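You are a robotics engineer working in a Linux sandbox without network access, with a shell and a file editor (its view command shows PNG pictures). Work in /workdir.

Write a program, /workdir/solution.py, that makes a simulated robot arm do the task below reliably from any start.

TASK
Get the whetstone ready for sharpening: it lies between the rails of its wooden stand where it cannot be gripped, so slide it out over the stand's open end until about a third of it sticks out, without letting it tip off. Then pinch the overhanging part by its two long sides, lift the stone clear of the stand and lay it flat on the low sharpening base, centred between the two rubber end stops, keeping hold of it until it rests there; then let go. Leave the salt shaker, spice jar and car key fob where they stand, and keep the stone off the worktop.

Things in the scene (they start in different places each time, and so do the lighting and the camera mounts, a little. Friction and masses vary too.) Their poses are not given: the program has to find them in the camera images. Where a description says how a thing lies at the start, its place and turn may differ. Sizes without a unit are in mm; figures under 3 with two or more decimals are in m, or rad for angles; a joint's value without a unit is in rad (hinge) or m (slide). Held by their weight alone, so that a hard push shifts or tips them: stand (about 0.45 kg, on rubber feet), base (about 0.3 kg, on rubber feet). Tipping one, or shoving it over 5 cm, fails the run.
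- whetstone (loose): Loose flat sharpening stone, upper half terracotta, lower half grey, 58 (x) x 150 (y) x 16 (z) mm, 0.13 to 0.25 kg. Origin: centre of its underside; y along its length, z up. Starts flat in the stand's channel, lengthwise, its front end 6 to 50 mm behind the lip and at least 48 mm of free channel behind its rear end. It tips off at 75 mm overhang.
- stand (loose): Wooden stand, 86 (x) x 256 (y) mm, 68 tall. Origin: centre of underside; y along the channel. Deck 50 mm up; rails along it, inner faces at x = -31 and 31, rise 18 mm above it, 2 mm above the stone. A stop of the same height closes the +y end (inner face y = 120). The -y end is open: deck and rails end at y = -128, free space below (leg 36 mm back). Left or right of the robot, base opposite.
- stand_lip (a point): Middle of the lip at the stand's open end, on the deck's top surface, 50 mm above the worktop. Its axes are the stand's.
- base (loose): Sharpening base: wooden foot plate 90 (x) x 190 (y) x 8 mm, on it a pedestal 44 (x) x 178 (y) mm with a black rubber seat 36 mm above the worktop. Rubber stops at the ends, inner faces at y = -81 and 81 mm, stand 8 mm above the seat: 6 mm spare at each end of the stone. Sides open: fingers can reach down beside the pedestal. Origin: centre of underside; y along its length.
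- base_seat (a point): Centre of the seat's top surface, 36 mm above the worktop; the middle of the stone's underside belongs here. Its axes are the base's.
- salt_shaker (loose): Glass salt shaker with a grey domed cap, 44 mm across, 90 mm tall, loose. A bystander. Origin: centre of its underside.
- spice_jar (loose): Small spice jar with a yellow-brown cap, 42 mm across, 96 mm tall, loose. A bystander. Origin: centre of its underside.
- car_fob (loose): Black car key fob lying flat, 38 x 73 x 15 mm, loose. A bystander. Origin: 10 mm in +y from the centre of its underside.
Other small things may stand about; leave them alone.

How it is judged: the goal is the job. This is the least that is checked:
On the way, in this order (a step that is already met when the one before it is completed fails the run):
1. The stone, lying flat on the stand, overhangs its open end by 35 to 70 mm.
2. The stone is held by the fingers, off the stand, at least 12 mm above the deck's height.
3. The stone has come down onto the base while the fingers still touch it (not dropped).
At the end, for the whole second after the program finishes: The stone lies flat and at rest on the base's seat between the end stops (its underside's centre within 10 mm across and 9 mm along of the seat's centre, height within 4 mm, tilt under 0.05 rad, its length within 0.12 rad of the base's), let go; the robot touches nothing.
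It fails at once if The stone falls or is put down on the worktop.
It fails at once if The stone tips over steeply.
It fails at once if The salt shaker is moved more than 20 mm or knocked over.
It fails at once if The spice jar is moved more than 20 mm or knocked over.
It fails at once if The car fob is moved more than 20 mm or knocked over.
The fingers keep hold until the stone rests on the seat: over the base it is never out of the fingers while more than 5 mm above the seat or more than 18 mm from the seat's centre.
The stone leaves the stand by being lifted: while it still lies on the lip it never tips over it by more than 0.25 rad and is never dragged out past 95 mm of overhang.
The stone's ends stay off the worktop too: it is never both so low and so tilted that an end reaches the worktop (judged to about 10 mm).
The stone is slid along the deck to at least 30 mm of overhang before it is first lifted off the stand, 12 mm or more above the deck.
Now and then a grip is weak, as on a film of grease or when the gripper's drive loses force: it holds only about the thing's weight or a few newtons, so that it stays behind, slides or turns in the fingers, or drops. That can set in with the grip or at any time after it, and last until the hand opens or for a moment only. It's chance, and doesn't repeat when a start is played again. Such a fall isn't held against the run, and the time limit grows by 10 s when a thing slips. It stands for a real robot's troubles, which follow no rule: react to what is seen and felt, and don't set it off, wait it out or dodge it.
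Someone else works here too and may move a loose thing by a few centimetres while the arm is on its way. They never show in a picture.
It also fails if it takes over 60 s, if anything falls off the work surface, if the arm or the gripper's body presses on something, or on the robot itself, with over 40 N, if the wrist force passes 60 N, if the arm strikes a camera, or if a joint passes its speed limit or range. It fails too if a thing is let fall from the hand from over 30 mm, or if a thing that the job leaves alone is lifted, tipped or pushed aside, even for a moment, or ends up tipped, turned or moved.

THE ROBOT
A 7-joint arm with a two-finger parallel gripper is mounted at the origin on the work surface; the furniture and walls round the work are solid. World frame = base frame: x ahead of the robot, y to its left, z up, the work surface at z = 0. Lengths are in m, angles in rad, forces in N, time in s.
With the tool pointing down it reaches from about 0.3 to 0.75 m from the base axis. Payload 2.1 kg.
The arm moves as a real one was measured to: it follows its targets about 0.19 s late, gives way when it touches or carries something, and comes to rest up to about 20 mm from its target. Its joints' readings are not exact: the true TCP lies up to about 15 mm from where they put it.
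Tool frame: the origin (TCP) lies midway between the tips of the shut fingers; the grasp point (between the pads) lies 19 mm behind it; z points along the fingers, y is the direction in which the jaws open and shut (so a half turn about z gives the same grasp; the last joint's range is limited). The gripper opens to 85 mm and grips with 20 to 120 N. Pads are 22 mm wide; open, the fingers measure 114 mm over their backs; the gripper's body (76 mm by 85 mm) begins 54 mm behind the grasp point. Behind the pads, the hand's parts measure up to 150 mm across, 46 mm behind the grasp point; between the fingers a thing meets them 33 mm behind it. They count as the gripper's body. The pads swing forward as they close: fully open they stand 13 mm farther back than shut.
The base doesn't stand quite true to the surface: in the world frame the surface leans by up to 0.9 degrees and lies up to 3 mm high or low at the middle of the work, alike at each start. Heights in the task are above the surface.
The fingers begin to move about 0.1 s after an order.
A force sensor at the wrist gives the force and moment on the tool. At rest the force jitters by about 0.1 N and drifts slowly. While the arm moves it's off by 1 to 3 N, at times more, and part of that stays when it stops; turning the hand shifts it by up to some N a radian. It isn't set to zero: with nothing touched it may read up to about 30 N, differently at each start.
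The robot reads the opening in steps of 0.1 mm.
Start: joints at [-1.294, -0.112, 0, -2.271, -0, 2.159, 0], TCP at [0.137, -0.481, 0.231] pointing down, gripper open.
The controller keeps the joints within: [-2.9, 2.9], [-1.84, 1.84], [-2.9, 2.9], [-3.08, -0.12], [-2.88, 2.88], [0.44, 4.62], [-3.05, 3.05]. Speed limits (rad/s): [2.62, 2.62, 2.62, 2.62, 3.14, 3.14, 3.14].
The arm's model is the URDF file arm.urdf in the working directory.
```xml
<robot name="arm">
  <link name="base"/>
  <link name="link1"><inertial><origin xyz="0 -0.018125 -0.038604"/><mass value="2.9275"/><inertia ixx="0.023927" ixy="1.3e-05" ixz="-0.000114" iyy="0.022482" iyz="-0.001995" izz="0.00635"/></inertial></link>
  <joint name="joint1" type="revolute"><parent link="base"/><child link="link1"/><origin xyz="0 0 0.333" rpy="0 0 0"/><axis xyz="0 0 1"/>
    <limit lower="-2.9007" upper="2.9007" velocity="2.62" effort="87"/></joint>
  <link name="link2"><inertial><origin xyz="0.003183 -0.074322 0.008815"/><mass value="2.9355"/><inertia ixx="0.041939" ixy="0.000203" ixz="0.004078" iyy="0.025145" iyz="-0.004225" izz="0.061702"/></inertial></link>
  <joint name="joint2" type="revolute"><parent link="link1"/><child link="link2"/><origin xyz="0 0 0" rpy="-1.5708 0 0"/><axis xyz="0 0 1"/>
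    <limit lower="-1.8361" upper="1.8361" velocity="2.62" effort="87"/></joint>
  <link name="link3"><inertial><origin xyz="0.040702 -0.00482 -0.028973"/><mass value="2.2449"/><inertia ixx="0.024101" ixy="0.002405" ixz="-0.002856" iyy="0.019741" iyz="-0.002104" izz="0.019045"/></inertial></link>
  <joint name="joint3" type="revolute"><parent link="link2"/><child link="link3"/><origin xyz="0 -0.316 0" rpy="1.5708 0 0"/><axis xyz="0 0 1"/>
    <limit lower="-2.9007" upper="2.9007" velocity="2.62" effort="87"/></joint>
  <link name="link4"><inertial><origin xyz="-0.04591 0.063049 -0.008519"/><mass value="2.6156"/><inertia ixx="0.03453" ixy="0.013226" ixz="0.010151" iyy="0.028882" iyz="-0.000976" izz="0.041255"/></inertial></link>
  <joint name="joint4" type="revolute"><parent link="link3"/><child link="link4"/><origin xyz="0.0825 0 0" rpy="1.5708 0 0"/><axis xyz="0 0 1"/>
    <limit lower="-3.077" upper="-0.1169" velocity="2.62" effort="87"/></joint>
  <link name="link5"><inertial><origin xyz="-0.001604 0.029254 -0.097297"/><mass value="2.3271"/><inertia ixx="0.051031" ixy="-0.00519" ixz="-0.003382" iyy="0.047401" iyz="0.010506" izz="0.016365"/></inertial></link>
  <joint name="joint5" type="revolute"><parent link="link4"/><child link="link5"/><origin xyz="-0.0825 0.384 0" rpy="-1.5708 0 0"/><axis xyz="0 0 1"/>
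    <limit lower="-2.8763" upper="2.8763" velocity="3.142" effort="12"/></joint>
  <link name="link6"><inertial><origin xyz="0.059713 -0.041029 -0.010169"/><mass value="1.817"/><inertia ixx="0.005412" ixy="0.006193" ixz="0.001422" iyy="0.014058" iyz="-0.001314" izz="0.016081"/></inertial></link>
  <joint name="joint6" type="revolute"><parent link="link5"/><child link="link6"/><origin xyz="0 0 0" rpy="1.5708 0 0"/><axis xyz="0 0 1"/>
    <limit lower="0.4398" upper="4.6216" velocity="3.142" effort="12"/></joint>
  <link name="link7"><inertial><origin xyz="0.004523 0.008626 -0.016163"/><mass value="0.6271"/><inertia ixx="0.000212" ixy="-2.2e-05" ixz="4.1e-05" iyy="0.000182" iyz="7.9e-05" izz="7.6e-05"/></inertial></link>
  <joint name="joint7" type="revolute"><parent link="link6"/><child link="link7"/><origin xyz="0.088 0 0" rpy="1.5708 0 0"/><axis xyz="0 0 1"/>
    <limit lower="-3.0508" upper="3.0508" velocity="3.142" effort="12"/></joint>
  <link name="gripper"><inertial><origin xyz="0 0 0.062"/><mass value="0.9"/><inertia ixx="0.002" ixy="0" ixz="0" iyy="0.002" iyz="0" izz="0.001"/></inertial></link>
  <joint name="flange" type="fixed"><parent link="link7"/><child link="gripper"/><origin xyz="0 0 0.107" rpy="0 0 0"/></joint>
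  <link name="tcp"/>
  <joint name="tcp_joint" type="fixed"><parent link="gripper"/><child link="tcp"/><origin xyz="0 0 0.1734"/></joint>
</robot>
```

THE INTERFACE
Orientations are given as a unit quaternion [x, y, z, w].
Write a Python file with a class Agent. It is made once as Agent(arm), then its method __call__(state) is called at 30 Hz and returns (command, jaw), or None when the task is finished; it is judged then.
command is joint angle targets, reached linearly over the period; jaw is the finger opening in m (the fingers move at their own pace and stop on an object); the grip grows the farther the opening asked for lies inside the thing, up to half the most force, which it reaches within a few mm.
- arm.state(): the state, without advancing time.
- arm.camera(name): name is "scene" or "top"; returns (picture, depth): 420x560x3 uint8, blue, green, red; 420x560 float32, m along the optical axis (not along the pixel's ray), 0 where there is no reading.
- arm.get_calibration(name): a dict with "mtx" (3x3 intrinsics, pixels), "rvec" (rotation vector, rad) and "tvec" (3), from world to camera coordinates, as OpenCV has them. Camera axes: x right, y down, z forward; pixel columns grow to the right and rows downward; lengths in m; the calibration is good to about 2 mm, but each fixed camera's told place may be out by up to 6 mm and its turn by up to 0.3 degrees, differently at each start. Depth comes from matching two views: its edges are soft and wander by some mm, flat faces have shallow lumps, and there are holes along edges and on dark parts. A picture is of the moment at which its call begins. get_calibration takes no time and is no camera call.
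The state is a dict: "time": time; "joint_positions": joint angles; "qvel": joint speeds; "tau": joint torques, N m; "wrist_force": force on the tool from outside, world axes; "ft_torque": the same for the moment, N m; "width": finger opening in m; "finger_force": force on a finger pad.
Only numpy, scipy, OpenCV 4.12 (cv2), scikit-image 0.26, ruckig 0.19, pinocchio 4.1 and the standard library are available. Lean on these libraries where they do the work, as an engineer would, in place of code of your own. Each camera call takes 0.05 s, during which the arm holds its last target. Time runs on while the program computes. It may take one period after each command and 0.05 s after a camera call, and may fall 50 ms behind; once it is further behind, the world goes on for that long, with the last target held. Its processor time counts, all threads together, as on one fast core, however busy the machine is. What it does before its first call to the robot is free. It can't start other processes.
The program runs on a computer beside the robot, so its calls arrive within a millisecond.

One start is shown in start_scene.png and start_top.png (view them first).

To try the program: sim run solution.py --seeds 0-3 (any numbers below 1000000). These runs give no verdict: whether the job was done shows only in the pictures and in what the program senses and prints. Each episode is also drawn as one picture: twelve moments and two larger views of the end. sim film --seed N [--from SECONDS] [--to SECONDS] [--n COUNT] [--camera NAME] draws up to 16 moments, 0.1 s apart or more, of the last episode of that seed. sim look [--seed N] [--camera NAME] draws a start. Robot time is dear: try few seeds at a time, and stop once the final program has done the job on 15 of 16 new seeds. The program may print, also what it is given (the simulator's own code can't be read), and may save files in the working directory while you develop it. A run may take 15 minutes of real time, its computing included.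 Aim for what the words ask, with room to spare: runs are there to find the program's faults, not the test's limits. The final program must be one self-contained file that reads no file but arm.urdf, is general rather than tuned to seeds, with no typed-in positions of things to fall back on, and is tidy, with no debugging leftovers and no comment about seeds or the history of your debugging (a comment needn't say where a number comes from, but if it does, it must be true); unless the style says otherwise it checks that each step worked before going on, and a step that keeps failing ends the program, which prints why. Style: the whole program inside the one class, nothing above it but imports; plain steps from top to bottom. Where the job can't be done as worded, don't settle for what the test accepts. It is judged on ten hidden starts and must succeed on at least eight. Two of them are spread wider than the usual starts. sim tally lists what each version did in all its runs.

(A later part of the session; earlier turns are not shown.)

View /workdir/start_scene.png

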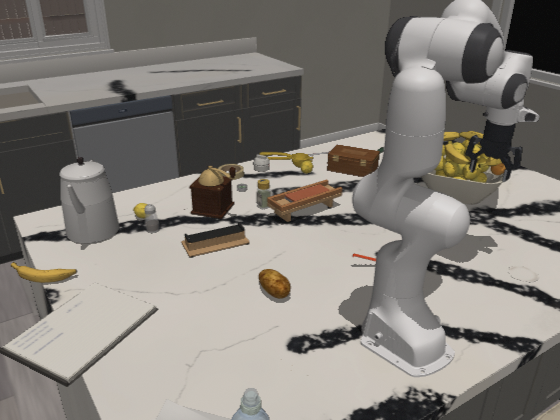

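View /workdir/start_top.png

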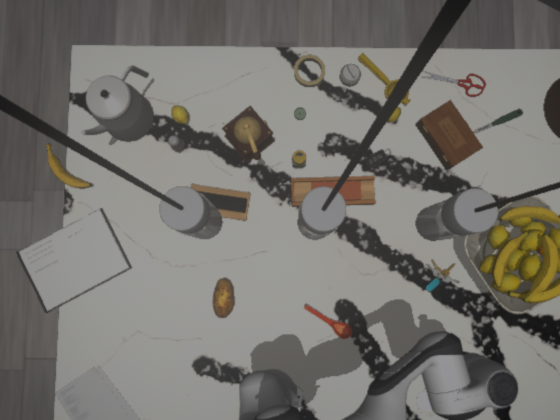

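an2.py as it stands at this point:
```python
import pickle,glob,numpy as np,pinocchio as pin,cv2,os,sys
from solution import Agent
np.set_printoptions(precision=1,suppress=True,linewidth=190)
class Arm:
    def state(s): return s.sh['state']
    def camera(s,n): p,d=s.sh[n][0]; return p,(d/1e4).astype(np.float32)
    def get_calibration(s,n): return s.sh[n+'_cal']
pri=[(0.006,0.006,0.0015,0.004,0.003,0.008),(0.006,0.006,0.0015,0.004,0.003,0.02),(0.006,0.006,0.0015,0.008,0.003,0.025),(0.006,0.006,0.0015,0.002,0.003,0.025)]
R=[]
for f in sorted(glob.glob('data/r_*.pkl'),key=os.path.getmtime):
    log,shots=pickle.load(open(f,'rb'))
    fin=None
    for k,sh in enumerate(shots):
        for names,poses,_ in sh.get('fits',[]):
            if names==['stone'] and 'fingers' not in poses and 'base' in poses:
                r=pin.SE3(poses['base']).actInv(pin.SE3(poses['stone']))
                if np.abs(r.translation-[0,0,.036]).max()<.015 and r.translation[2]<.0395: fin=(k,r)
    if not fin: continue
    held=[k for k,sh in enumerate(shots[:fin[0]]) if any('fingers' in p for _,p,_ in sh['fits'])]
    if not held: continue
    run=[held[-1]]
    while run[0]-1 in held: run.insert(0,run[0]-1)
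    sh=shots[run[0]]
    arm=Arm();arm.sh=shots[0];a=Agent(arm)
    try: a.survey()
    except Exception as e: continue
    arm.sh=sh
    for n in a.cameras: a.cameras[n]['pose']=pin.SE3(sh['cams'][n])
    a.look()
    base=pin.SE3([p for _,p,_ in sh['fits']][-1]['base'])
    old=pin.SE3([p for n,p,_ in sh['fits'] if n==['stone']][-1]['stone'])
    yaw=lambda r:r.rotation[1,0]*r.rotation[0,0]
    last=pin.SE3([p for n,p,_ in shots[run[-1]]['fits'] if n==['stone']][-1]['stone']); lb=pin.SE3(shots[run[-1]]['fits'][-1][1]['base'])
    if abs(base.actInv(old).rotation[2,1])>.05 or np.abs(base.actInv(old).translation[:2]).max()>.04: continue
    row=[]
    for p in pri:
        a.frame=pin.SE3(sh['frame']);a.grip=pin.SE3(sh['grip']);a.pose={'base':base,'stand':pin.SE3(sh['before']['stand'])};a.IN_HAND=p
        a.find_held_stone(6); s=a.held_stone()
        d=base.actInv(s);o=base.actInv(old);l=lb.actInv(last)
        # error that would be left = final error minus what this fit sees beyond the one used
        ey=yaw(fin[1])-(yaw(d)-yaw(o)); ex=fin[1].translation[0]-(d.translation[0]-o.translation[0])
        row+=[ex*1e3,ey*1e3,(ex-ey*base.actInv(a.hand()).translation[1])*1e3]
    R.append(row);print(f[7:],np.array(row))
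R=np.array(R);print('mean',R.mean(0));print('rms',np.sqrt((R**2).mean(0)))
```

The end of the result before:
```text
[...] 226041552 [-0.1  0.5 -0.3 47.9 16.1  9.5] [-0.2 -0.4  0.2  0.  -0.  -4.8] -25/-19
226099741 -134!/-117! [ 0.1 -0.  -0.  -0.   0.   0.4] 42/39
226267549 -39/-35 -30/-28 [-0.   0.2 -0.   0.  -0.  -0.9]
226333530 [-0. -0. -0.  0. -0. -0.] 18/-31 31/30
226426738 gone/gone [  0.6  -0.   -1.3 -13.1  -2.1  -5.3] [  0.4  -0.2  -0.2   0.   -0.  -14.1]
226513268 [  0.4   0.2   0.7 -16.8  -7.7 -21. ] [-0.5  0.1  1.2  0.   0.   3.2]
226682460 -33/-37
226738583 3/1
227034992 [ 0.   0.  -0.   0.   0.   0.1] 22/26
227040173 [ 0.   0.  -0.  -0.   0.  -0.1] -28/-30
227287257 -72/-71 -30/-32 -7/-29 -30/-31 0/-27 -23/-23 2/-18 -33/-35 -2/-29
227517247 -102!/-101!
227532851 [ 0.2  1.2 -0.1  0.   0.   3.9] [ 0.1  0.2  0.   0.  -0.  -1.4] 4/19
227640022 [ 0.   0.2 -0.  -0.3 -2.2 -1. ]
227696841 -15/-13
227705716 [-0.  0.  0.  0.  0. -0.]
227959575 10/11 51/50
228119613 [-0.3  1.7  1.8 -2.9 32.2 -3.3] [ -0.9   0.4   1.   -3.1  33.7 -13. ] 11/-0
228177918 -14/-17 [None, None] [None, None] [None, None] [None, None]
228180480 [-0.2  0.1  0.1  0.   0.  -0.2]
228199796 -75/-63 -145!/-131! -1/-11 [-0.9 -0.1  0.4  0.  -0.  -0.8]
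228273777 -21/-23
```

```bash
cd /workdir && awk 'length>120' solution.py; md5sum solution.py; sim run solution.py --seeds 300-307
```

```text
fb0f40d9a3b1fdaff3345581afa3fa8f  solution.py
seed 300: ran (32.81 s, 1.54 s of it while the program computed)
  peaks (forces smoothed over 0.04 s; joint_speed as a share of its limit): {'wrist_N': 24.51, 'joint_speed': 0.62}; upsets: ['base was moved 15 mm at 19.8 s']
  printed:
    The stone overhangs the lip by 52 mm.
    Setback: the stone has struck something.
    The stone lies on the base, 4.2 mm across and -3.2 mm along from the seat's centre.
seed 301: ran (33.52 s, 1.55 s of it while the program computed)
  peaks (forces smoothed over 0.04 s; joint_speed as a share of its limit): {'wrist_N': 8.24, 'joint_speed': 0.63}; upsets: ['base was moved 23 mm at 19.4 s']
  printed:
    The stone overhangs the lip by 53 mm.
    The stone lies on the base, 4.5 mm across and 1.5 mm along from the seat's centre.
seed 302: ran (33.47 s, 1.48 s of it while the program computed)
  peaks (forces smoothed over 0.04 s; joint_speed as a share of its limit): {'wrist_N': 14.18, 'joint_speed': 0.63}; upsets: ['base was moved 35 mm at 19.6 s']
  printed:
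    The stone overhangs the lip by 49 mm.
    Setback: the stone has struck something.
    The stone lies on the base, 4.1 mm across and -1.4 mm along from the seat's centre.
seed 303: ran (32.07 s, 1.37 s of it while the program computed)
  peaks (forces smoothed over 0.04 s; joint_speed as a share of its limit): {'wrist_N': 8.52, 'joint_speed': 0.64}
  printed:
    The stone overhangs the lip by 53 mm.
    The stone lies on the base, 3.4 mm across and -1.7 mm along from the seat's centre.
seed 304: ran (38.75 s, 1.88 s of it while the program computed)
  peaks (forces smoothed over 0.04 s; joint_speed as a share of its limit): {'wrist_N': 7.12, 'joint_speed': 0.63}
  printed:
    The stone overhangs the lip by 55 mm.
    Setback: the grip has lost its force.
    The stone lies on the base, -0.4 mm across and 0.5 mm along from the seat's centre.
seed 305: ran (29.89 s, 2.46 s of it while the program computed)
  peaks (forces smoothed over 0.04 s; joint_speed as a share of its limit): {'wrist_N': 14.16, 'joint_speed': 0.65}; upsets: ['base was moved 32 mm at 3.6 s']
  printed:
    The stone overhangs the lip by 53 mm.
    Setback: the grip has lost its force.
    Setback: the stone is not to be seen lying face up.
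    Setback: the stone is not to be seen lying face up.
    Setback: the stone is not to be seen lying face up.
    Setback: the stone is not to be seen lying face up.
    Giving up: the stone could not be laid on the base in five tries.
seed 306: ran (33.59 s, 1.69 s of it while the program computed)
  peaks (forces smoothed over 0.04 s; joint_speed as a share of its limit): {'wrist_N': 8.02, 'joint_speed': 0.64}; upsets: ['base was moved 31 mm at 3.6 s']
  printed:
    The stone overhangs the lip by 50 mm.
    The stone lies on the base, 0.8 mm across and -0.9 mm along from the seat's centre.
seed 307: ran (37.83 s, 1.93 s of it while the program computed)
  peaks (forces smoothed over 0.04 s; joint_speed as a share of its limit): {'wrist_N': 7.0, 'joint_speed': 0.65}
  printed:
    The stone overhangs the lip by 52 mm.
    Setback: a finger came down on something.
    The stone lies on the base, -0.6 mm across and -1.9 mm along from the seat's centre.
seed 300 drawn, picture: /workdir/pics/film_86_300.png
seed 301 drawn, picture: /workdir/pics/film_86_301.png
seed 302 drawn, picture: /workdir/pics/film_86_302.png
seed 303 drawn, picture: /workdir/pics/film_86_303.png
seed 304 drawn, picture: /workdir/pics/film_86_304.png
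seed 305 drawn, picture: /workdir/pics/film_86_305.png
seed 306 drawn, picture: /workdir/pics/film_86_306.png
seed 307 drawn, picture: /workdir/pics/film_86_307.png
8 run
```

```bash
cd /workdir && sim film --seed 300 --from 19 --to 22 --n 12; sim film --seed 305 --from 17.5 --to 21.5 --n 16; sim film --seed 307 --from 13.5 --to 17.5 --n 12; sim film --seed 302 --from 19 --to 22 --n 12
```

```text
picture: /workdir/pics/part_3_300.png
picture: /workdir/pics/part_4_305.png
picture: /workdir/pics/part_5_307.png
picture: /workdir/pics/part_6_302.png
```

View /workdir/pics/part_3_300.png

View /workdir/pics/part_4_305.png

View /workdir/pics/part_5_307.png

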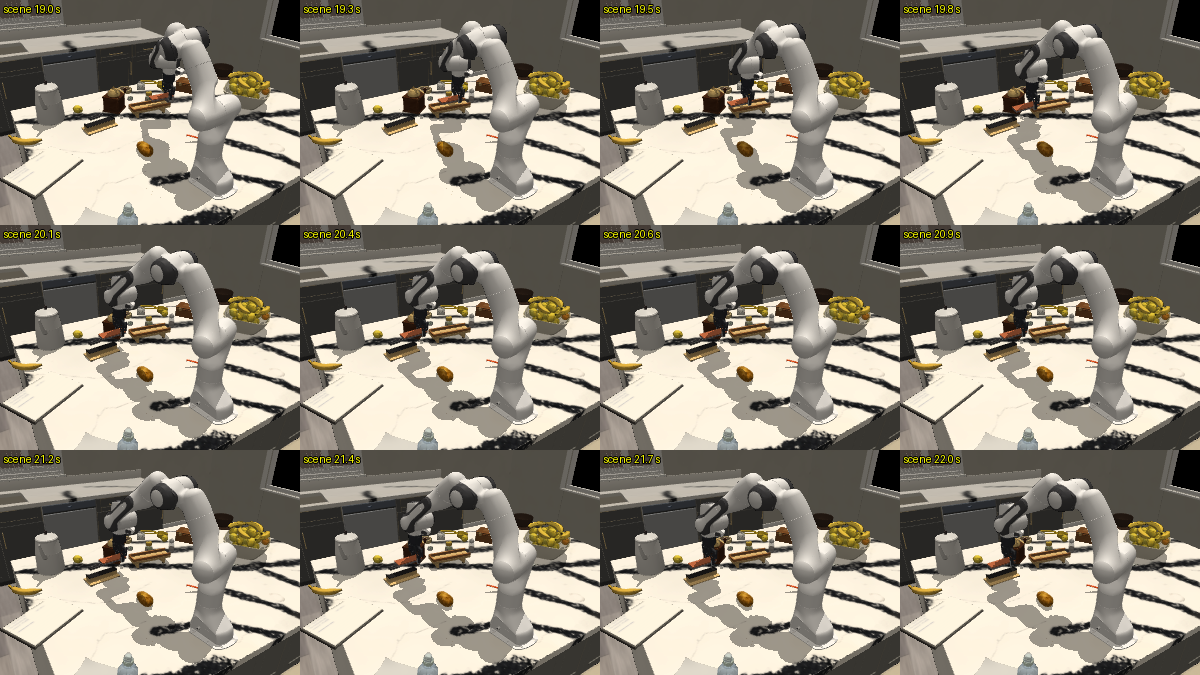

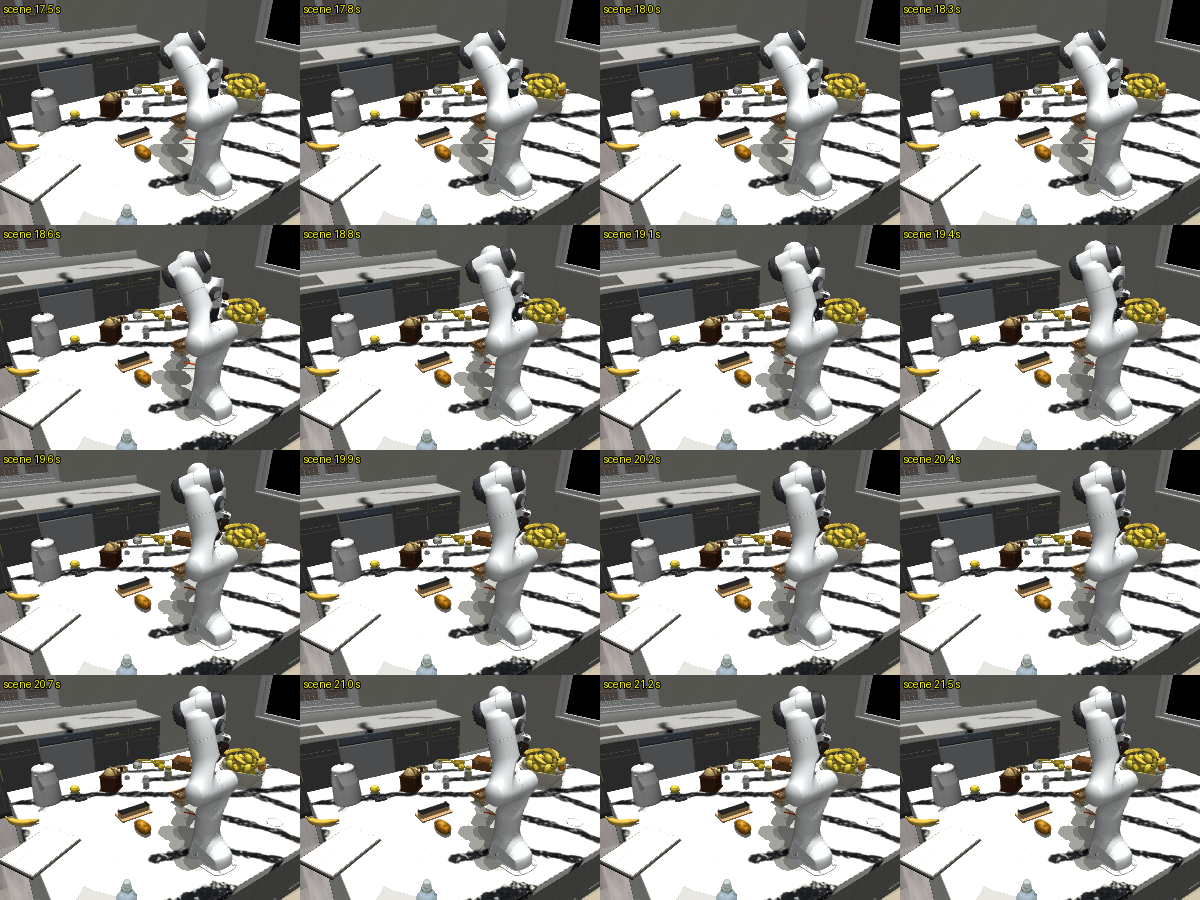

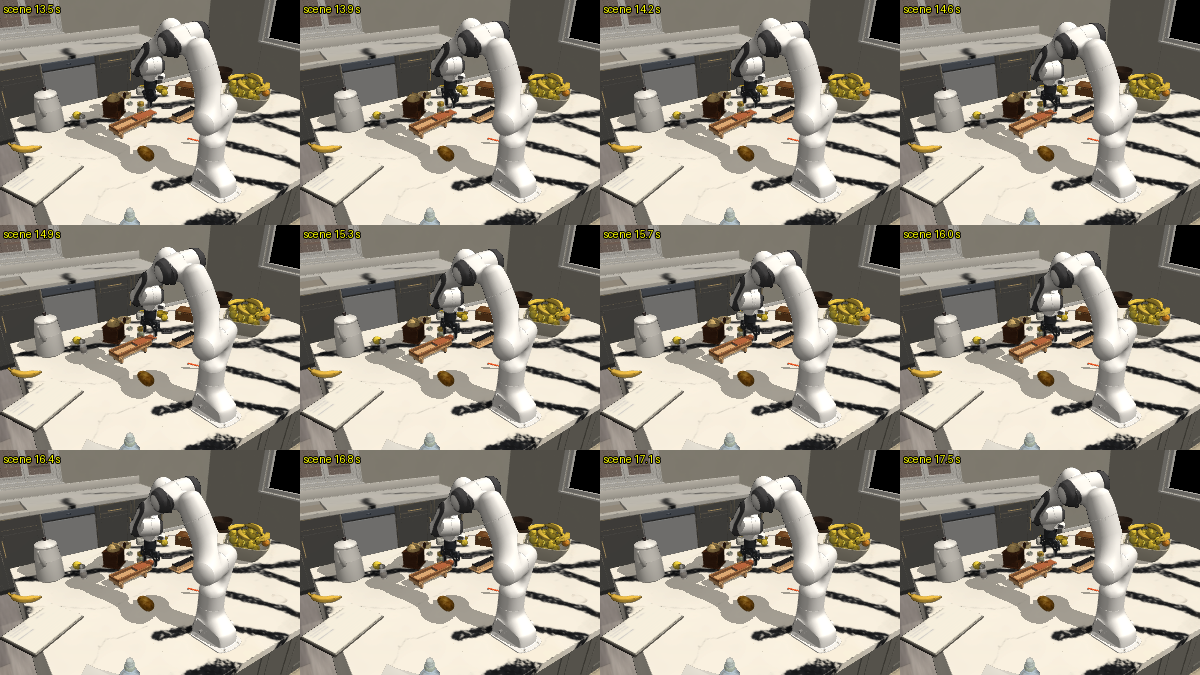

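```bash
cd /workdir && sim film --seed 305 --from 17.5 --to 23.5 --n 12 --camera top;  sim film --seed 300 --from 19 --to 20.2 --n 12 --camera top; cat >> tap.py <<'EOF'
    def carrying_height(self):
        h = _C.carrying_height(self); print("carry height", round(h * 1e3)); return h
EOF
cat solution.py devtail.py away.py tap.py > dev.py; for s in 300 302 307; do sim run dev.py --seeds $s | cut -c1-200; done
```

View /workdir/pics/film_86_305.png

```text
picture: /workdir/pics/part_7_305.png
picture: /workdir/pics/part_8_300.png
seed 300: ran (58.46 s, 2.59 s of it while the program computed)
  peaks (forces smoothed over 0.04 s; joint_speed as a share of its limit): {'wrist_N': 7.99, 'joint_speed': 0.62}; upsets: ['base was moved 15 mm at 28.7 s']
  printed:
    11.6 rail [ 7.1 -0.8 -0.1]
    The stone overhangs the lip by 53 mm.
    Setback: the stone has slipped in the fingers.
    25.4 first pad contact at 60.4
    carry height 93
    Setback: the stone has slipped in the fingers.
    40.5 first pad contact at 59.4
    carry height 93
    44.3 off [-3.4  3.6 25.9] rpy [11.6 -0.3 11.4]
    46.7 off [-0.4  0.3  2.5] rpy [-10.6  -1.6  -3.3]
    end 1.0 at fingers True hand depth -15.4
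    48.8 probe 0.006 True net shift 0.4
    50.1 probe 0.007 True net shift -1.0
    The stone lies on the base, 1.5 mm across and 0.3 mm along from the seat's centre.
    clear view [ 1.  -0.1 38.4] -0.003
    data/r_229238363.pkl
seed 300 drawn, picture: /workdir/pics/film_87_300.png
1 run
seed 302: ran (37.98 s, 1.58 s of it while the program computed)
  peaks (forces smoothed over 0.04 s; joint_speed as a share of its limit): {'wrist_N': 10.25, 'joint_speed': 0.63}; upsets: ['base was moved 35 mm at 19.8 s']
  printed:
    11.9 rail [ 1.7  0.  -0. ]
    The stone overhangs the lip by 51 mm.
    carry height 93
    22.0 off [ 25.4 -18.   24.5] rpy [-11.6   1.1 -16.6]
    23.3 off [ 4.5 -1.9 20.3] rpy [-3.3  0.8  2.5]
    26.0 off [-0.2 -1.1 -0.8] rpy [ 5.2  0.5 -5.2]
    end -1.0 at fingers True hand depth -15.2
    28.4 probe 0.006 True net shift 1.2
    30.0 probe 0.007 True net shift 6.5
    The stone lies on the base, 3.7 mm across and -1.2 mm along from the seat's centre.
    clear view [ 0.   0.7 38.2] -0.01
    data/r_229283994.pkl
seed 302 drawn, picture: /workdir/pics/film_88_302.png
1 run
seed 307: ran (61.06 s, 3.26 s of it while the program computed)
  peaks (forces smoothed over 0.04 s; joint_speed as a share of its limit): {'wrist_N': 6.91, 'joint_speed': 0.65}
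  printed:
    12.1 rail [ 6.3  1.3 -0. ]
    The stone overhangs the lip by 53 mm.
    Setback: a finger came down on something.
    Setback: the grip has lost its force.
    Setback: a finger came down on something.
    Setback: a finger came down on something.
    42.6 first pad contact at 61.6
    carry height 93
    47.5 off [ 2.4 -2.1 24.2] rpy [  2.8  -2.6 -13.1]
    50.1 off [-0.2  0.2  0.7] rpy [ 1.5 -3.2 -2.8]
    end -1.0 at fingers True hand depth -14.7
    52.3 probe 0.006 True net shift 1.2
    53.8 probe 0.007 True net shift 0.3
    The stone lies on the base, 0.2 mm across and -2.1 mm along from the seat's centre.
    data/r_229345386.pkl
    clear view [ 0.4 -0.8 36.2] -0.013
    data/r_229351247.pkl
seed 307 drawn, picture: /workdir/pics/film_89_307.png
1 run
```

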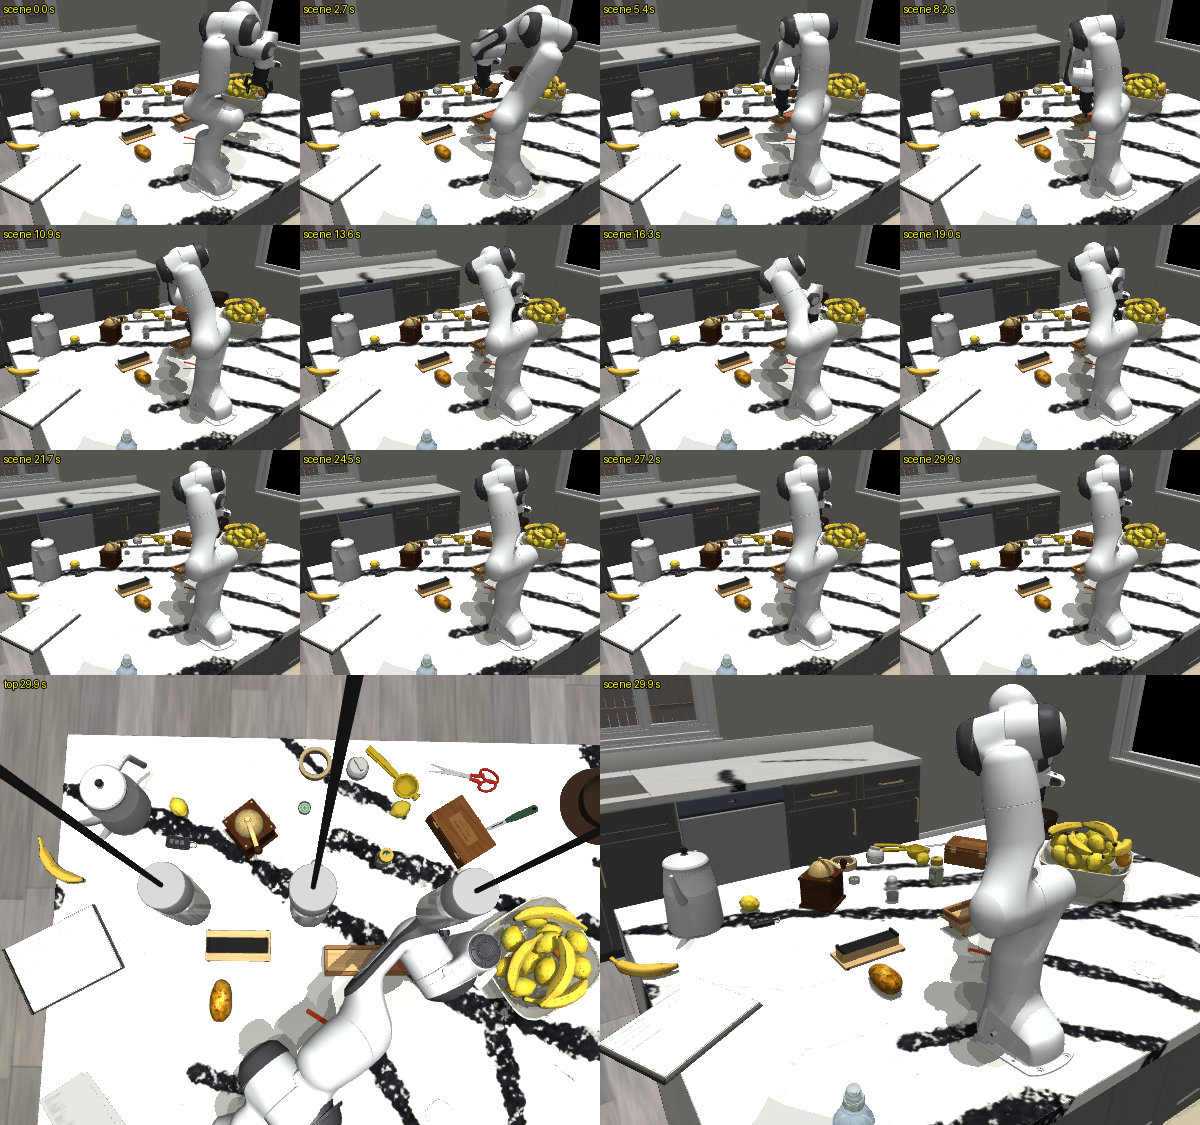

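```bash
cd /workdir && python3 - <<'EOF'
import pickle,numpy as np,cv2,pinocchio as pin
np.set_printoptions(precision=2,suppress=True,linewidth=170)
log,shots=pickle.load(open('data/r_229351247.pkl','rb'))
for i,(st,h,g,j) in enumerate(log):
    if st['width']>.08 and st['finger_force']>.2 and log[i-1][0]['finger_force']<=.2:
        for st,h,g,j in log[i-4:i+9]: print(round(st['time'],2),h[:3,3]*1e3,np.array(st['wrist_force']),np.array(st['ft_torque']),round(st['width']*1e3,1),round(st['finger_force'],2))
        print()
ims=[]
for sh in shots[2:8]:
    t=sh['state']['time'];S=pin.SE3(shots[2]['fits'][-1][1]['stand']);n='scene'
    P=pin.SE3(sh['cams'][n]);p=P.actInv(S.act(np.array([0,-.128,.07])));K=np.array(sh[n+'_cal']['mtx']);c=(K@p)[:2]/p[2]
    im=cv2.resize(cv2.getRectSubPix(sh[n][0][0],(90,70),tuple(map(float,c))),None,fx=5,fy=5,interpolation=cv2.INTER_CUBIC);cv2.putText(im,f'{t:.1f}',(5,25),0,.8,(0,255,0),2);ims.append(im)
    print(t,sh['frame'][:3,3]*1e3,[p['stand'][:3,3]*1e3 for _,p,_ in sh['fits']][-1])
log,shots=pickle.load(open('data/r_229238363.pkl','rb'))
for st,h,g,j in log[::3]:
    if 16.4<st['time']<18.6 or 25.6<st['time']<31: print(round(st['time'],2),h[:3,3]*1e3,np.array(st['wrist_force']),np.array(st['ft_torque']),round(st['width']*1e3,1),round(st['finger_force'],2))
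for sh in shots[2:8]:
    t=sh['state']['time'];n='scene';H=[h for st,h,g,j in log if st['time']<t][-1]
    P=pin.SE3(sh['cams'][n]);p=P.actInv(H[:3,3]+[0,.04,.02]);K=np.array(sh[n+'_cal']['mtx']);c=(K@p)[:2]/p[2]
    im=cv2.resize(cv2.getRectSubPix(sh[n][0][0],(90,70),tuple(map(float,c))),None,fx=5,fy=5,interpolation=cv2.INTER_CUBIC);cv2.putText(im,f'{t:.1f}',(5,25),0,.8,(0,255,0),2);ims.append(im)
cv2.imwrite('m.png',np.vstack([np.hstack(ims[i:i+3]) for i in range(0,12,3)]))
EOF
```

View /workdir/m.png

```text
15.61 [585.64 -59.29  42.58] [-5.14 -1.33 -1.85] [ 0.05  0.01 -0.15] 85.0 0.0
15.64 [585.58 -59.35  41.38] [-5.08 -1.62 -2.16] [ 0.03  0.   -0.14] 85.0 0.0
15.68 [585.52 -59.46  40.19] [-4.85 -2.3  -2.05] [ 0.03 -0.01 -0.15] 85.0 0.0
15.71 [585.45 -59.59  39.02] [-4.85 -1.93 -2.03] [ 0.04 -0.   -0.15] 85.0 0.0
15.74 [585.47 -59.72  37.92] [-6.12 -1.36  1.01] [ 0.15 -0.07 -0.12] 85.0 1.21
15.78 [586.12 -59.83  37.51] [-6.45 -1.8   3.18] [ 0.11 -0.11 -0.13] 85.0 1.96
15.81 [586.88 -59.83  37.68] [-5.47 -1.72  0.54] [ 0.04 -0.07 -0.14] 85.0 1.01
15.84 [587.15 -59.76  37.83] [-5.2  -2.04 -0.43] [-0.01  0.04 -0.14] 85.0 0.61
15.88 [587.2  -59.76  37.87] [-5.18 -1.47 -0.88] [ 0.05 -0.01 -0.16] 85.0 0.54
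15.91 [587.06 -59.74  37.82] [-5.32 -1.91 -1.05] [ 0.01 -0.07 -0.16] 85.0 0.49
15.94 [586.99 -59.79  37.81] [-4.85 -1.61 -0.67] [ 0.03 -0.1  -0.16] 85.0 0.52
15.97 [586.98 -59.8   37.82] [-4.71 -1.89 -0.85] [ 0.02 -0.09 -0.15] 85.0 0.5
16.01 [586.99 -59.81  37.84] [-4.79 -1.8  -0.92] [ 0.02 -0.09 -0.15] 85.0 0.45

29.24 [586.47 -60.15  43.52] [-4.88 -1.72 -1.89] [ 0.02  0.01 -0.14] 85.0 0.0
29.27 [586.43 -60.14  42.35] [-4.32 -1.66 -2.36] [ 0.01  0.01 -0.16] 85.0 0.0
29.31 [586.41 -60.06  41.19] [-4.68 -1.19 -1.74] [ 0.03  0.   -0.14] 85.0 0.0
29.34 [586.39 -59.94  40.02] [-4.63 -1.11 -1.8 ] [ 0.03 -0.   -0.13] 85.0 0.01
29.38 [586.47 -59.81  38.92] [-6.25 -1.53  1.99] [ 0.04  0.01 -0.15] 85.0 1.1
29.41 [587.06 -59.78  38.36] [-5.6  -2.02  2.16] [ 0.04 -0.09 -0.14] 85.0 1.42
29.44 [587.69 -59.72  38.22] [-5.25 -1.67  1.27] [ 0.05 -0.1  -0.15] 85.0 1.26
29.48 [587.94 -59.68  38.28] [-5.51 -1.17  0.96] [ 0.07 -0.02 -0.14] 85.0 1.04
29.51 [588.05 -59.63  38.5 ] [-5.33 -1.43 -0.69] [ 0.05 -0.03 -0.14] 85.0 0.71
29.54 [587.98 -59.57  38.7 ] [-5.18 -1.37 -1.23] [ 0.01 -0.01 -0.16] 85.0 0.37
29.57 [587.73 -59.5   38.83] [-4.57 -1.45 -1.58] [ 0.01 -0.   -0.14] 85.0 0.18
29.61 [587.55 -59.44  38.87] [-4.9  -1.64 -1.72] [ 0.02 -0.01 -0.17] 85.0 0.11
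29.64 [587.42 -59.4   38.83] [-4.96 -1.79 -2.14] [ 0.03  0.01 -0.14] 85.0 0.11

35.14 [586.64 -59.85  38.85] [-5.1  -1.56 -2.12] [ 0.04  0.02 -0.14] 85.0 0.0
35.17 [586.62 -59.84  37.71] [-4.92 -1.44 -2.01] [ 0.05  0.01 -0.15] 85.0 0.0
35.21 [586.59 -59.82  36.65] [-4.7  -1.76 -2.39] [ 0.04  0.   -0.15] 85.0 0.0
35.24 [586.55 -59.81  35.73] [-4.61 -1.46 -2.71] [ 0.04  0.01 -0.15] 85.0 0.0
35.27 [586.69 -59.81  35.07] [-5.77 -1.08  2.07] [ 0.18 -0.12 -0.1 ] 85.0 2.2
35.31 [587.28 -59.81  35.08] [-5.19 -1.14  0.13] [ 0.06 -0.05 -0.12] 85.0 1.21
35.34 [587.57 -59.78  35.16] [-4.8  -1.11 -0.79] [ 0.04 -0.03 -0.14] 85.0 0.51
35.38 [587.6  -59.76  35.17] [-5.21 -1.48 -0.94] [ 0.02  0.03 -0.14] 85.0 0.61
35.41 [587.6  -59.76  35.17] [-4.97 -1.49 -0.87] [ 0.05  0.   -0.13] 85.0 0.49
35.44 [587.6  -59.75  35.17] [-4.69 -1.51 -1.11] [ 0.04  0.   -0.13] 85.0 0.56
35.48 [587.6  -59.76  35.17] [-4.72 -1.51 -0.79] [ 0.06  0.   -0.14] 85.0 0.49
35.51 [587.6  -59.76  35.17] [-4.85 -1.44 -1.  ] [ 0.05 -0.02 -0.15] 85.0 0.56
35.54 [587.6  -59.75  35.17] [-4.9  -1.29 -0.92] [ 0.05  0.01 -0.14] 85.0 0.5

13.775 [  9.22 -16.07  10.75] [555.11  89.37  -0.57]
18.875 [  9.22 -16.07  10.75] [555.34  89.37  -0.76]
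26.6917 [  6.51 -15.43  11.07] [555.47  89.21  -0.8 ]
32.5083 [  9.45 -14.59   9.76] [555.52  89.23  -0.79]
38.4417 [ 14.57 -19.57  15.94] [555.47  89.07  -0.78]
43.9917 [  5.17 -12.49  12.93] [555.47  89.07  -0.78]
16.45 [ 614.16 -243.7    34.98] [-8.09 -0.14  2.51] [-0.16  0.01  0.07] 57.1 64.07
16.55 [ 614.16 -243.7    34.97] [-8.   -0.29  2.46] [-0.14 -0.05  0.05] 57.1 64.06
16.65 [ 613.99 -243.67   34.98] [-8.28 -0.03  2.61] [-0.15 -0.07  0.07] 57.1 64.06
16.75 [ 614.01 -243.67   35.03] [-7.92 -0.42  1.82] [-0.2  -0.03  0.08] 57.1 64.08
16.85 [ 614.22 -243.66   35.61] [-7.76  0.9  -1.59] [-0.11 -0.16  0.05] 57.1 64.01
16.95 [ 614.51 -243.81   38.46] [-7.47  0.49 -1.11] [-0.06 -0.19  0.05] 57.1 63.84
17.05 [ 614.62 -243.42   44.32] [-7.82  0.37 -2.01] [-0.16 -0.15  0.05] 57.1 64.18
17.15 [ 614.79 -242.97   50.33] [-7.75 -0.29 -0.18] [-0.12 -0.15  0.05] 57.1 64.09
17.25 [ 614.91 -242.74   53.47] [-7.78  0.67 -0.56] [-0.12 -0.15  0.05] 57.1 64.09
17.35 [ 614.54 -242.73   53.54] [-7.71  0.59 -1.47] [-0.1  -0.14  0.05] 57.1 64.1
17.72 [ 613.63 -242.85   55.28] [-7.62  0.55 -0.75] [-0.12 -0.15  0.05] 57.1 64.1
17.82 [ 613.58 -242.78   55.37] [-7.75  0.29 -1.  ] [-0.13 -0.15  0.05] 57.1 64.1
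17.92 [ 613.48 -242.75   55.32] [-7.71  0.49 -0.95] [-0.11 -0.14  0.04] 57.1 64.1
18.02 [ 613.3  -242.93   55.22] [-7.66 -0.17 -0.45] [-0.22 -0.14  0.05] 57.1 64.09
18.12 [ 612.76 -243.03   54.09] [-7.5  -0.41 -0.73] [-0.13 -0.14  0.05] 57.1 64.09
18.22 [ 611.95 -242.86   51.07] [-7.85  0.58 -0.85] [-0.12 -0.13  0.04] 57.1 64.09
18.32 [ 611.82 -243.29   46.93] [-7.83  0.34 -0.5 ] [-0.16 -0.16  0.04] 57.1 64.1
18.42 [ 611.67 -243.58   42.86] [-8.36 -0.3   1.46] [ 0.02 -0.15  0.08] 57.1 64.43
18.52 [ 612.37 -243.22   41.28] [-9.13 -0.31  3.56] [ 0.23 -0.08  0.14] 57.1 64.71
25.66 [ 614.3  -243.37   35.92] [-8.95  0.75  3.15] [0.11 0.04 0.09] 57.2 62.45
25.76 [ 614.29 -243.35   35.96] [-8.1   0.79  3.13] [ 0.07 -0.1   0.07] 57.2 62.53
25.86 [ 613.45 -243.23   36.01] [-7.87  0.31  2.56] [-0.06 -0.21  0.05] 57.2 62.64
25.96 [ 613.29 -243.23   36.2 ] [-7.19  0.56 -0.27] [ 0.03 -0.35  0.02] 57.2 63.2
26.06 [ 613.36 -243.15   37.17] [-7.39  0.03 -1.69] [-0.16 -0.26  0.05] 57.2 63.41
26.16 [ 613.35 -243.18   40.45] [-7.51  0.4  -2.07] [-0.17 -0.38  0.02] 57.2 63.58
26.26 [ 613.27 -242.85   46.1 ] [-7.45  0.41 -1.04] [-0.16 -0.3   0.04] 57.2 63.48
26.36 [ 613.18 -242.54   51.47] [-7.68  0.85 -0.47] [-0.14 -0.29  0.05] 57.2 63.62
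26.46 [ 612.99 -242.73   53.98] [-6.79  0.4  -0.39] [-0.13 -0.24  0.02] 57.2 63.53
26.56 [ 612.68 -242.57   55.19] [-7.29  0.28 -0.74] [-0.13 -0.2   0.03] 57.2 63.64
26.98 [ 612.68 -242.48   55.68] [-7.7   0.51 -1.28] [-0.13 -0.16  0.05] 57.2 63.55
27.07 [ 612.56 -242.54   56.5 ] [-8.05  0.45 -2.2 ] [-0.14 -0.14  0.05] 57.2 63.55
27.18 [ 612.32 -242.63   61.03] [-8.28  0.02 -1.83] [-0.11 -0.15  0.05] 57.2 63.55
27.27 [ 612.08 -242.82   68.77] [-7.77 -0.08 -1.64] [-0.14 -0.16  0.05] 57.2 63.55
27.38 [ 611.74 -242.99   75.88] [-7.83  0.57 -0.14] [-0.14 -0.15  0.07] 57.2 63.55
27.48 [ 611.56 -242.96   78.95] [-8.16  0.66 -0.6 ] [-0.11 -0.15  0.05] 57.2 63.55
27.57 [ 611.48 -242.97   78.9 ] [-7.8   0.96 -1.32] [-0.07 -0.1   0.06] 57.2 63.54
27.68 [ 611.64 -242.41   78.85] [-7.55  0.13 -1.25] [-0.21 -0.13  0.06] 57.2 63.55
27.77 [ 611.82 -238.39   78.65] [-7.4  -0.74 -1.43] [-0.37 -0.17  0.05] 56.9 65.54
27.88 [ 612.1  -228.37   78.28] [-7.89 -0.52 -1.5 ] [-0.21 -0.16  0.06] 56.9 65.51
27.98 [ 613.37 -213.66   78.51] [-7.63 -0.26 -1.18] [-0.23 -0.16  0.05] 56.9 65.5
28.07 [ 614.3  -192.82   78.59] [-7.67 -1.1  -1.45] [-0.24 -0.14  0.05] 56.9 65.5
28.18 [ 615.69 -165.65   78.29] [-8.12 -0.89 -1.44] [-0.21 -0.16  0.05] 56.9 65.5
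28.27 [ 617.34 -133.27   77.89] [-8.74 -0.58 -1.36] [-0.19 -0.17  0.06] 56.9 65.5
28.38 [618.9  -96.63  77.48] [-6.63  0.41 -1.15] [-0.17 -0.17  0.07] 56.9 65.5
28.48 [620.62 -57.16  77.12] [-7.06  1.08 -1.96] [-0.14 -0.19  0.06] 56.9 65.5
28.57 [622.29 -16.3   76.76] [-6.63  0.05  0.15] [-0.09 -0.19  0.07] 56.9 65.5
28.68 [623.5   24.29  76.25] [-7.86  0.74  0.09] [-0.07 -0.18  0.08] 56.9 65.5
28.77 [623.53  62.8   75.96] [-8.91  0.55 -0.62] [-0.09 -0.3   0.  ] 56.9 65.49
28.88 [625.08  97.71  76.69] [-6.41 -0.61 -1.15] [-0.06 -0.15  0.08] 56.9 65.48
28.98 [627.48 129.74  77.45] [-8.5   1.31 -0.61] [ 0.   -0.21  0.08] 56.9 65.47
29.07 [628.29 156.02  77.26] [-7.82  2.65 -1.11] [ 0.01 -0.2   0.1 ] 56.9 65.48
29.18 [629.15 176.08  76.9 ] [-7.78  2.24 -0.71] [ 0.03 -0.2   0.09] 56.9 65.48
29.27 [629.66 189.7   76.8 ] [-7.78  2.08 -1.  ] [ 0.01 -0.19  0.09] 56.9 65.48
29.38 [630.17 197.54  76.95] [-7.65  1.07 -0.71] [-0.01 -0.21  0.11] 56.9 65.48
29.48 [630.48 200.94  77.03] [-7.64  0.63 -0.68] [-0.05 -0.2   0.09] 56.9 65.48
29.57 [630.54 201.57  77.  ] [-7.44  0.26 -0.82] [-0.09 -0.16  0.09] 56.9 65.48
29.68 [630.37 201.7   76.63] [-6.95  0.54 -0.23] [-0.08 -0.22  0.09] 56.9 65.47
29.77 [629.63 201.88  73.12] [-7.87  0.48 -0.33] [-0.08 -0.17  0.09] 56.9 65.48
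29.88 [630.12 201.95  65.58] [-7.42  0.39 -0.78] [-0.08 -0.2   0.08] 56.9 65.48
29.98 [630.63 201.83  56.07] [-7.52  0.73 -1.31] [-0.08 -0.19  0.1 ] 56.9 65.49
30.07 [630.83 201.7   48.13] [-7.93  0.42 -1.47] [-0.1  -0.19  0.1 ] 56.9 65.49
30.18 [631.13 201.83  44.32] [-7.48  0.42 -1.59] [-0.1  -0.21  0.11] 56.9 65.49
30.27 [631.21 202.15  44.13] [-7.86  0.65 -0.86] [-0.08 -0.2   0.1 ] 56.9 65.49
30.38 [631.14 202.28  44.14] [-8.05  0.23 -0.97] [-0.09 -0.17  0.11] 56.9 65.49
30.48 [631.12 202.35  44.14] [-7.7   0.64 -0.73] [-0.08 -0.2   0.08] 56.9 65.49
30.85 [623.73 201.95  44.12] [-7.58  0.54 -1.02] [-0.09 -0.19  0.09] 56.9 65.49
30.95 [623.74 201.94  44.13] [-7.78  0.72 -1.03] [-0.09 -0.19  0.1 ] 56.9 65.49
```

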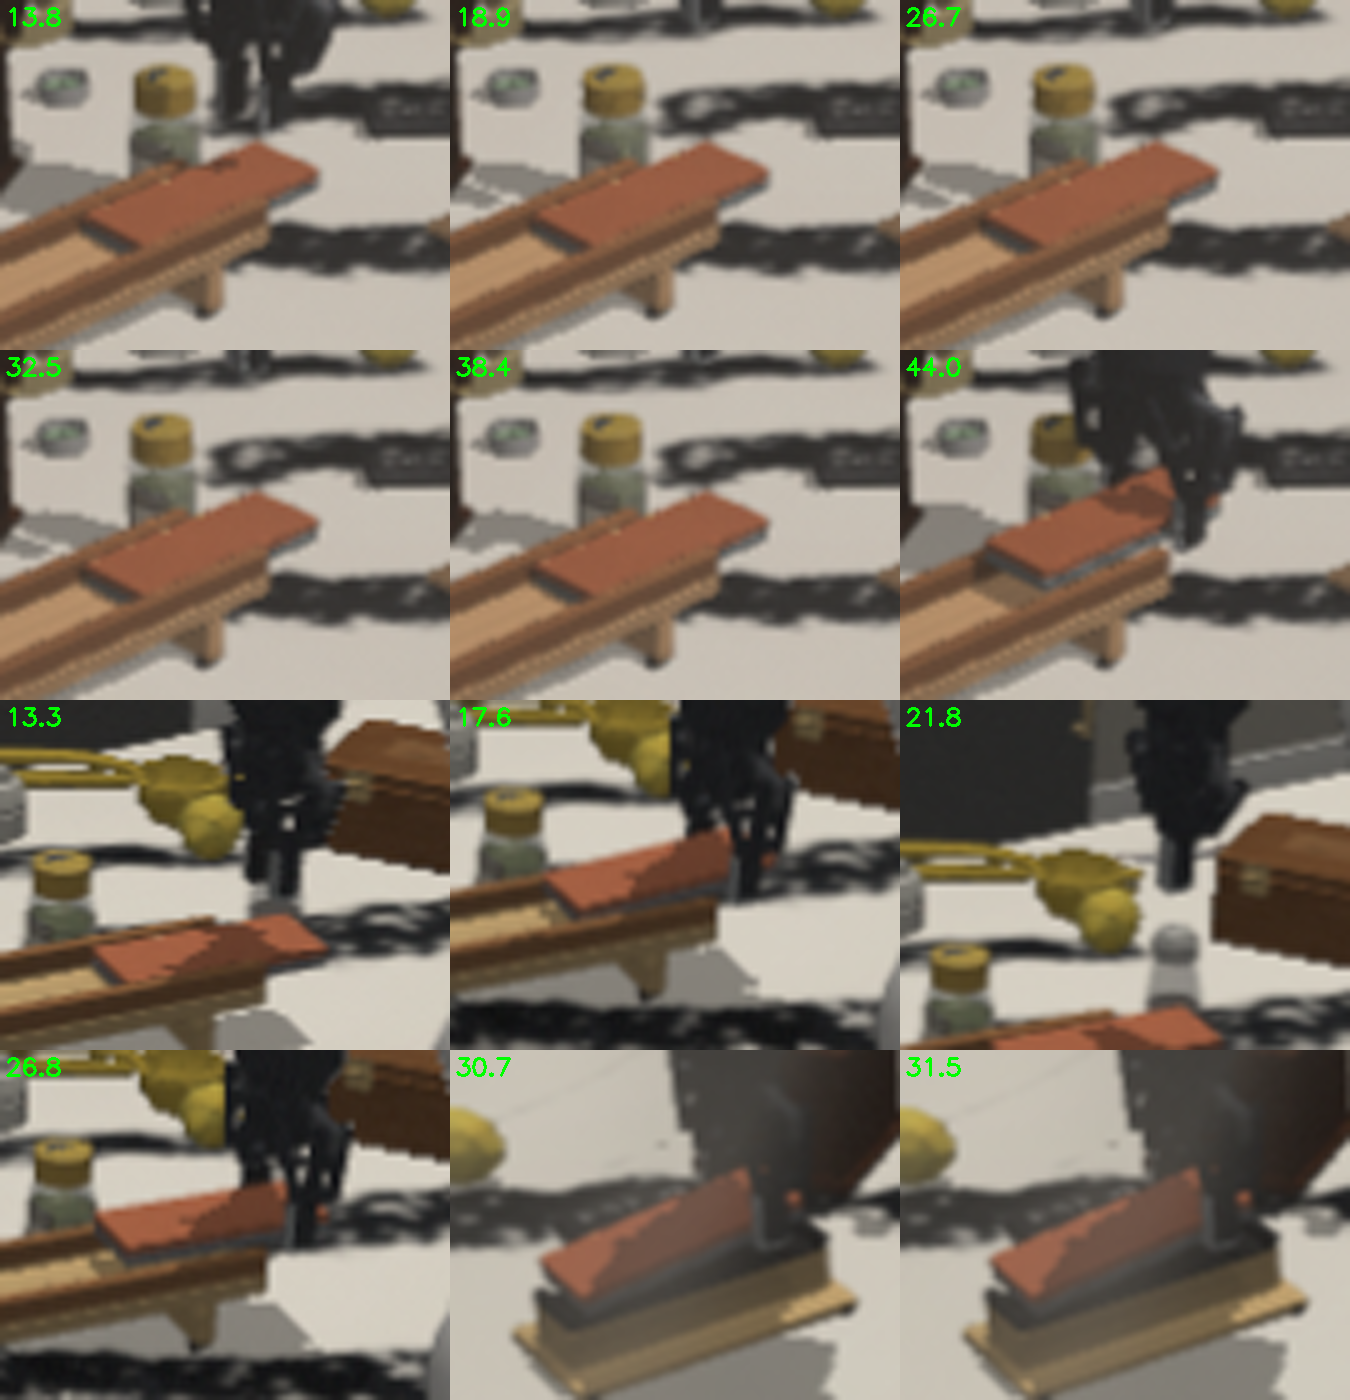

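```bash
cd /workdir && cat > an12.py <<'EOF'
exec(open('an2.py').read().split('pri=')[0])
seen=set()
for f in sorted(glob.glob('data/r_*.pkl'),key=os.path.getmtime):
    log,shots=pickle.load(open(f,'rb'))
    if shots[0]['scene'][0][1].dtype!=np.uint16:
        for n in ("scene","top"): shots[0][n]=[(shots[0][n][0][0],shots[0][n][0][1].astype(np.float32)*1e4)]
    # pad force during first fast carry
    v=np.array([np.linalg.norm(log[i+1][1][:2,3]-log[i][1][:2,3])*30 for i in range(len(log)-1)]);F=np.array([l[0]['finger_force'] for l in log])
    idx=np.nonzero((v>.05)&(F[:-1]>50)&(np.array([l[0]['width'] for l in log[:-1]])>.05))[0];d=None
    if len(idx): i=idx[0]; seg=F[i-18:i+60]; seg=seg[:np.argmax(np.r_[seg,0]<30)]; d=round(float(np.ptp(seg)),2) if len(seg) else None
    arm=Arm();arm.sh=shots[0];a=Agent(arm);a.survey();key=tuple((a.pose['stand'].translation[:2]/.01).round());out=[]
    if key not in seen:
        seen.add(key);C=a.clutter[a.clutter[:,2]>.07]
        for nm,p,half in(('lip',a.pose['stand']*a.flat_pose(0,-.152,0,0),.035),('stand',a.pose['stand'],.17),('base',a.pose['base'],.09)):
            L=np.abs(a.local(p,C));x=np.sort(np.r_[L[L[:,1]<half,0],[.5]*9]);out.append(f'{nm} {x[0]*1e3:.0f}/{x[8]*1e3:.0f}')
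    print(f[7:16],'force range',d,*out)
EOF
python3 an12.py
```

```text
224017257 force range 0.05 lip 500/500 stand 215/222 base 191/312
224018845 force range 0.04 lip 500/500 stand 61/213 base 60/166
224362506 force range 0.18 lip 430/500 stand 89/95 base 107/110
224368390 force range None lip 309/315 stand 231/243 base 142/500
224369767 force range 0.04 lip 165/168 stand 165/168 base 97/221
224371884 force range 0.03 lip 500/500 stand 291/297 base 236/240
224768536 force range 0.02 lip 500/500 stand 119/130 base 87/95
224771081 force range None lip 474/500 stand 40/58 base 103/108
224772849 force range 0.06 lip 71/74 stand 71/74 base 144/500
224773692 force range 0.01 lip 500/500 stand 181/218 base 81/108
224888119 force range None lip 470/500 stand 99/103 base 156/500
224966184 force range 0.1 lip 227/246 stand 58/189 base 139/141
225007647 force range 1.56 lip 227/234 stand 182/185 base 234/243
225052436 force range 0.05 lip 310/500 stand 62/89 base 192/194
225462220 force range None lip 286/294 stand 96/204 base 162/168
225524941 force range 2.89 lip 306/314 stand 196/303 base 311/316
225635707 force range 0.05
225703668 force range 1.81
225756381 force range 0.04 lip 254/261 stand 254/261 base 66/208
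225957068 force range 0.05
226041552 force range 1.41 lip 174/178 stand 180/186 base 156/157
226099741 force range 0.0 lip 134/141 stand 121/122 base 500/500
226267549 force range 0.11 lip 184/186 stand 146/150 base 288/293
226333530 force range 0.12 lip 449/500 stand 134/137 base 133/137
226426738 force range 2.97
226513268 force range 0.01
226682460 force range 0.11
226738583 force range 0.1
227032790 force range None lip 500/500 stand 84/87 base 98/100
227034992 force range 0.08 lip 226/232 stand 173/175 base 210/219
227040173 force range 0.03 lip 59/213 stand 59/285 base 378/384
227268621 force range None
227287257 force range None
227470431 force range 0.1
227517247 force range None
227532851 force range 0.04
227625021 force range None
227640022 force range 0.04
227696841 force range 0.05 lip 194/200 stand 63/215 base 114/500
227705716 force range 0.11 lip 190/500 stand 75/80 base 166/169
227902870 force range 0.11
227959575 force range None
228015468 force range 0.06
228119613 force range 0.06
228177918 force range 0.05 lip 130/132 stand 129/131 base 137/146
228180480 force range 0.04 lip 166/175 stand 69/76 base 121/137
228199796 force range 0.05 lip 500/500 stand 148/151 base 141/151
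228273777 force range None
228477764 force range 0.03
228482312 force range 0.02
228532107 force range 0.02
228839211 force range 0.01 lip 192/197 stand 29/179 base 408/468
228853447 force range 0.05 lip 75/126 stand 75/106 base 78/133
229238363 force range 4.59 lip 276/500 stand 38/43 base 500/500
229283994 force range 1.05 lip 147/153 stand 124/147 base 96/98
229345386 force range 0.04 lip 71/75 stand 71/74 base 500/500
229351247 force range 0.04
```

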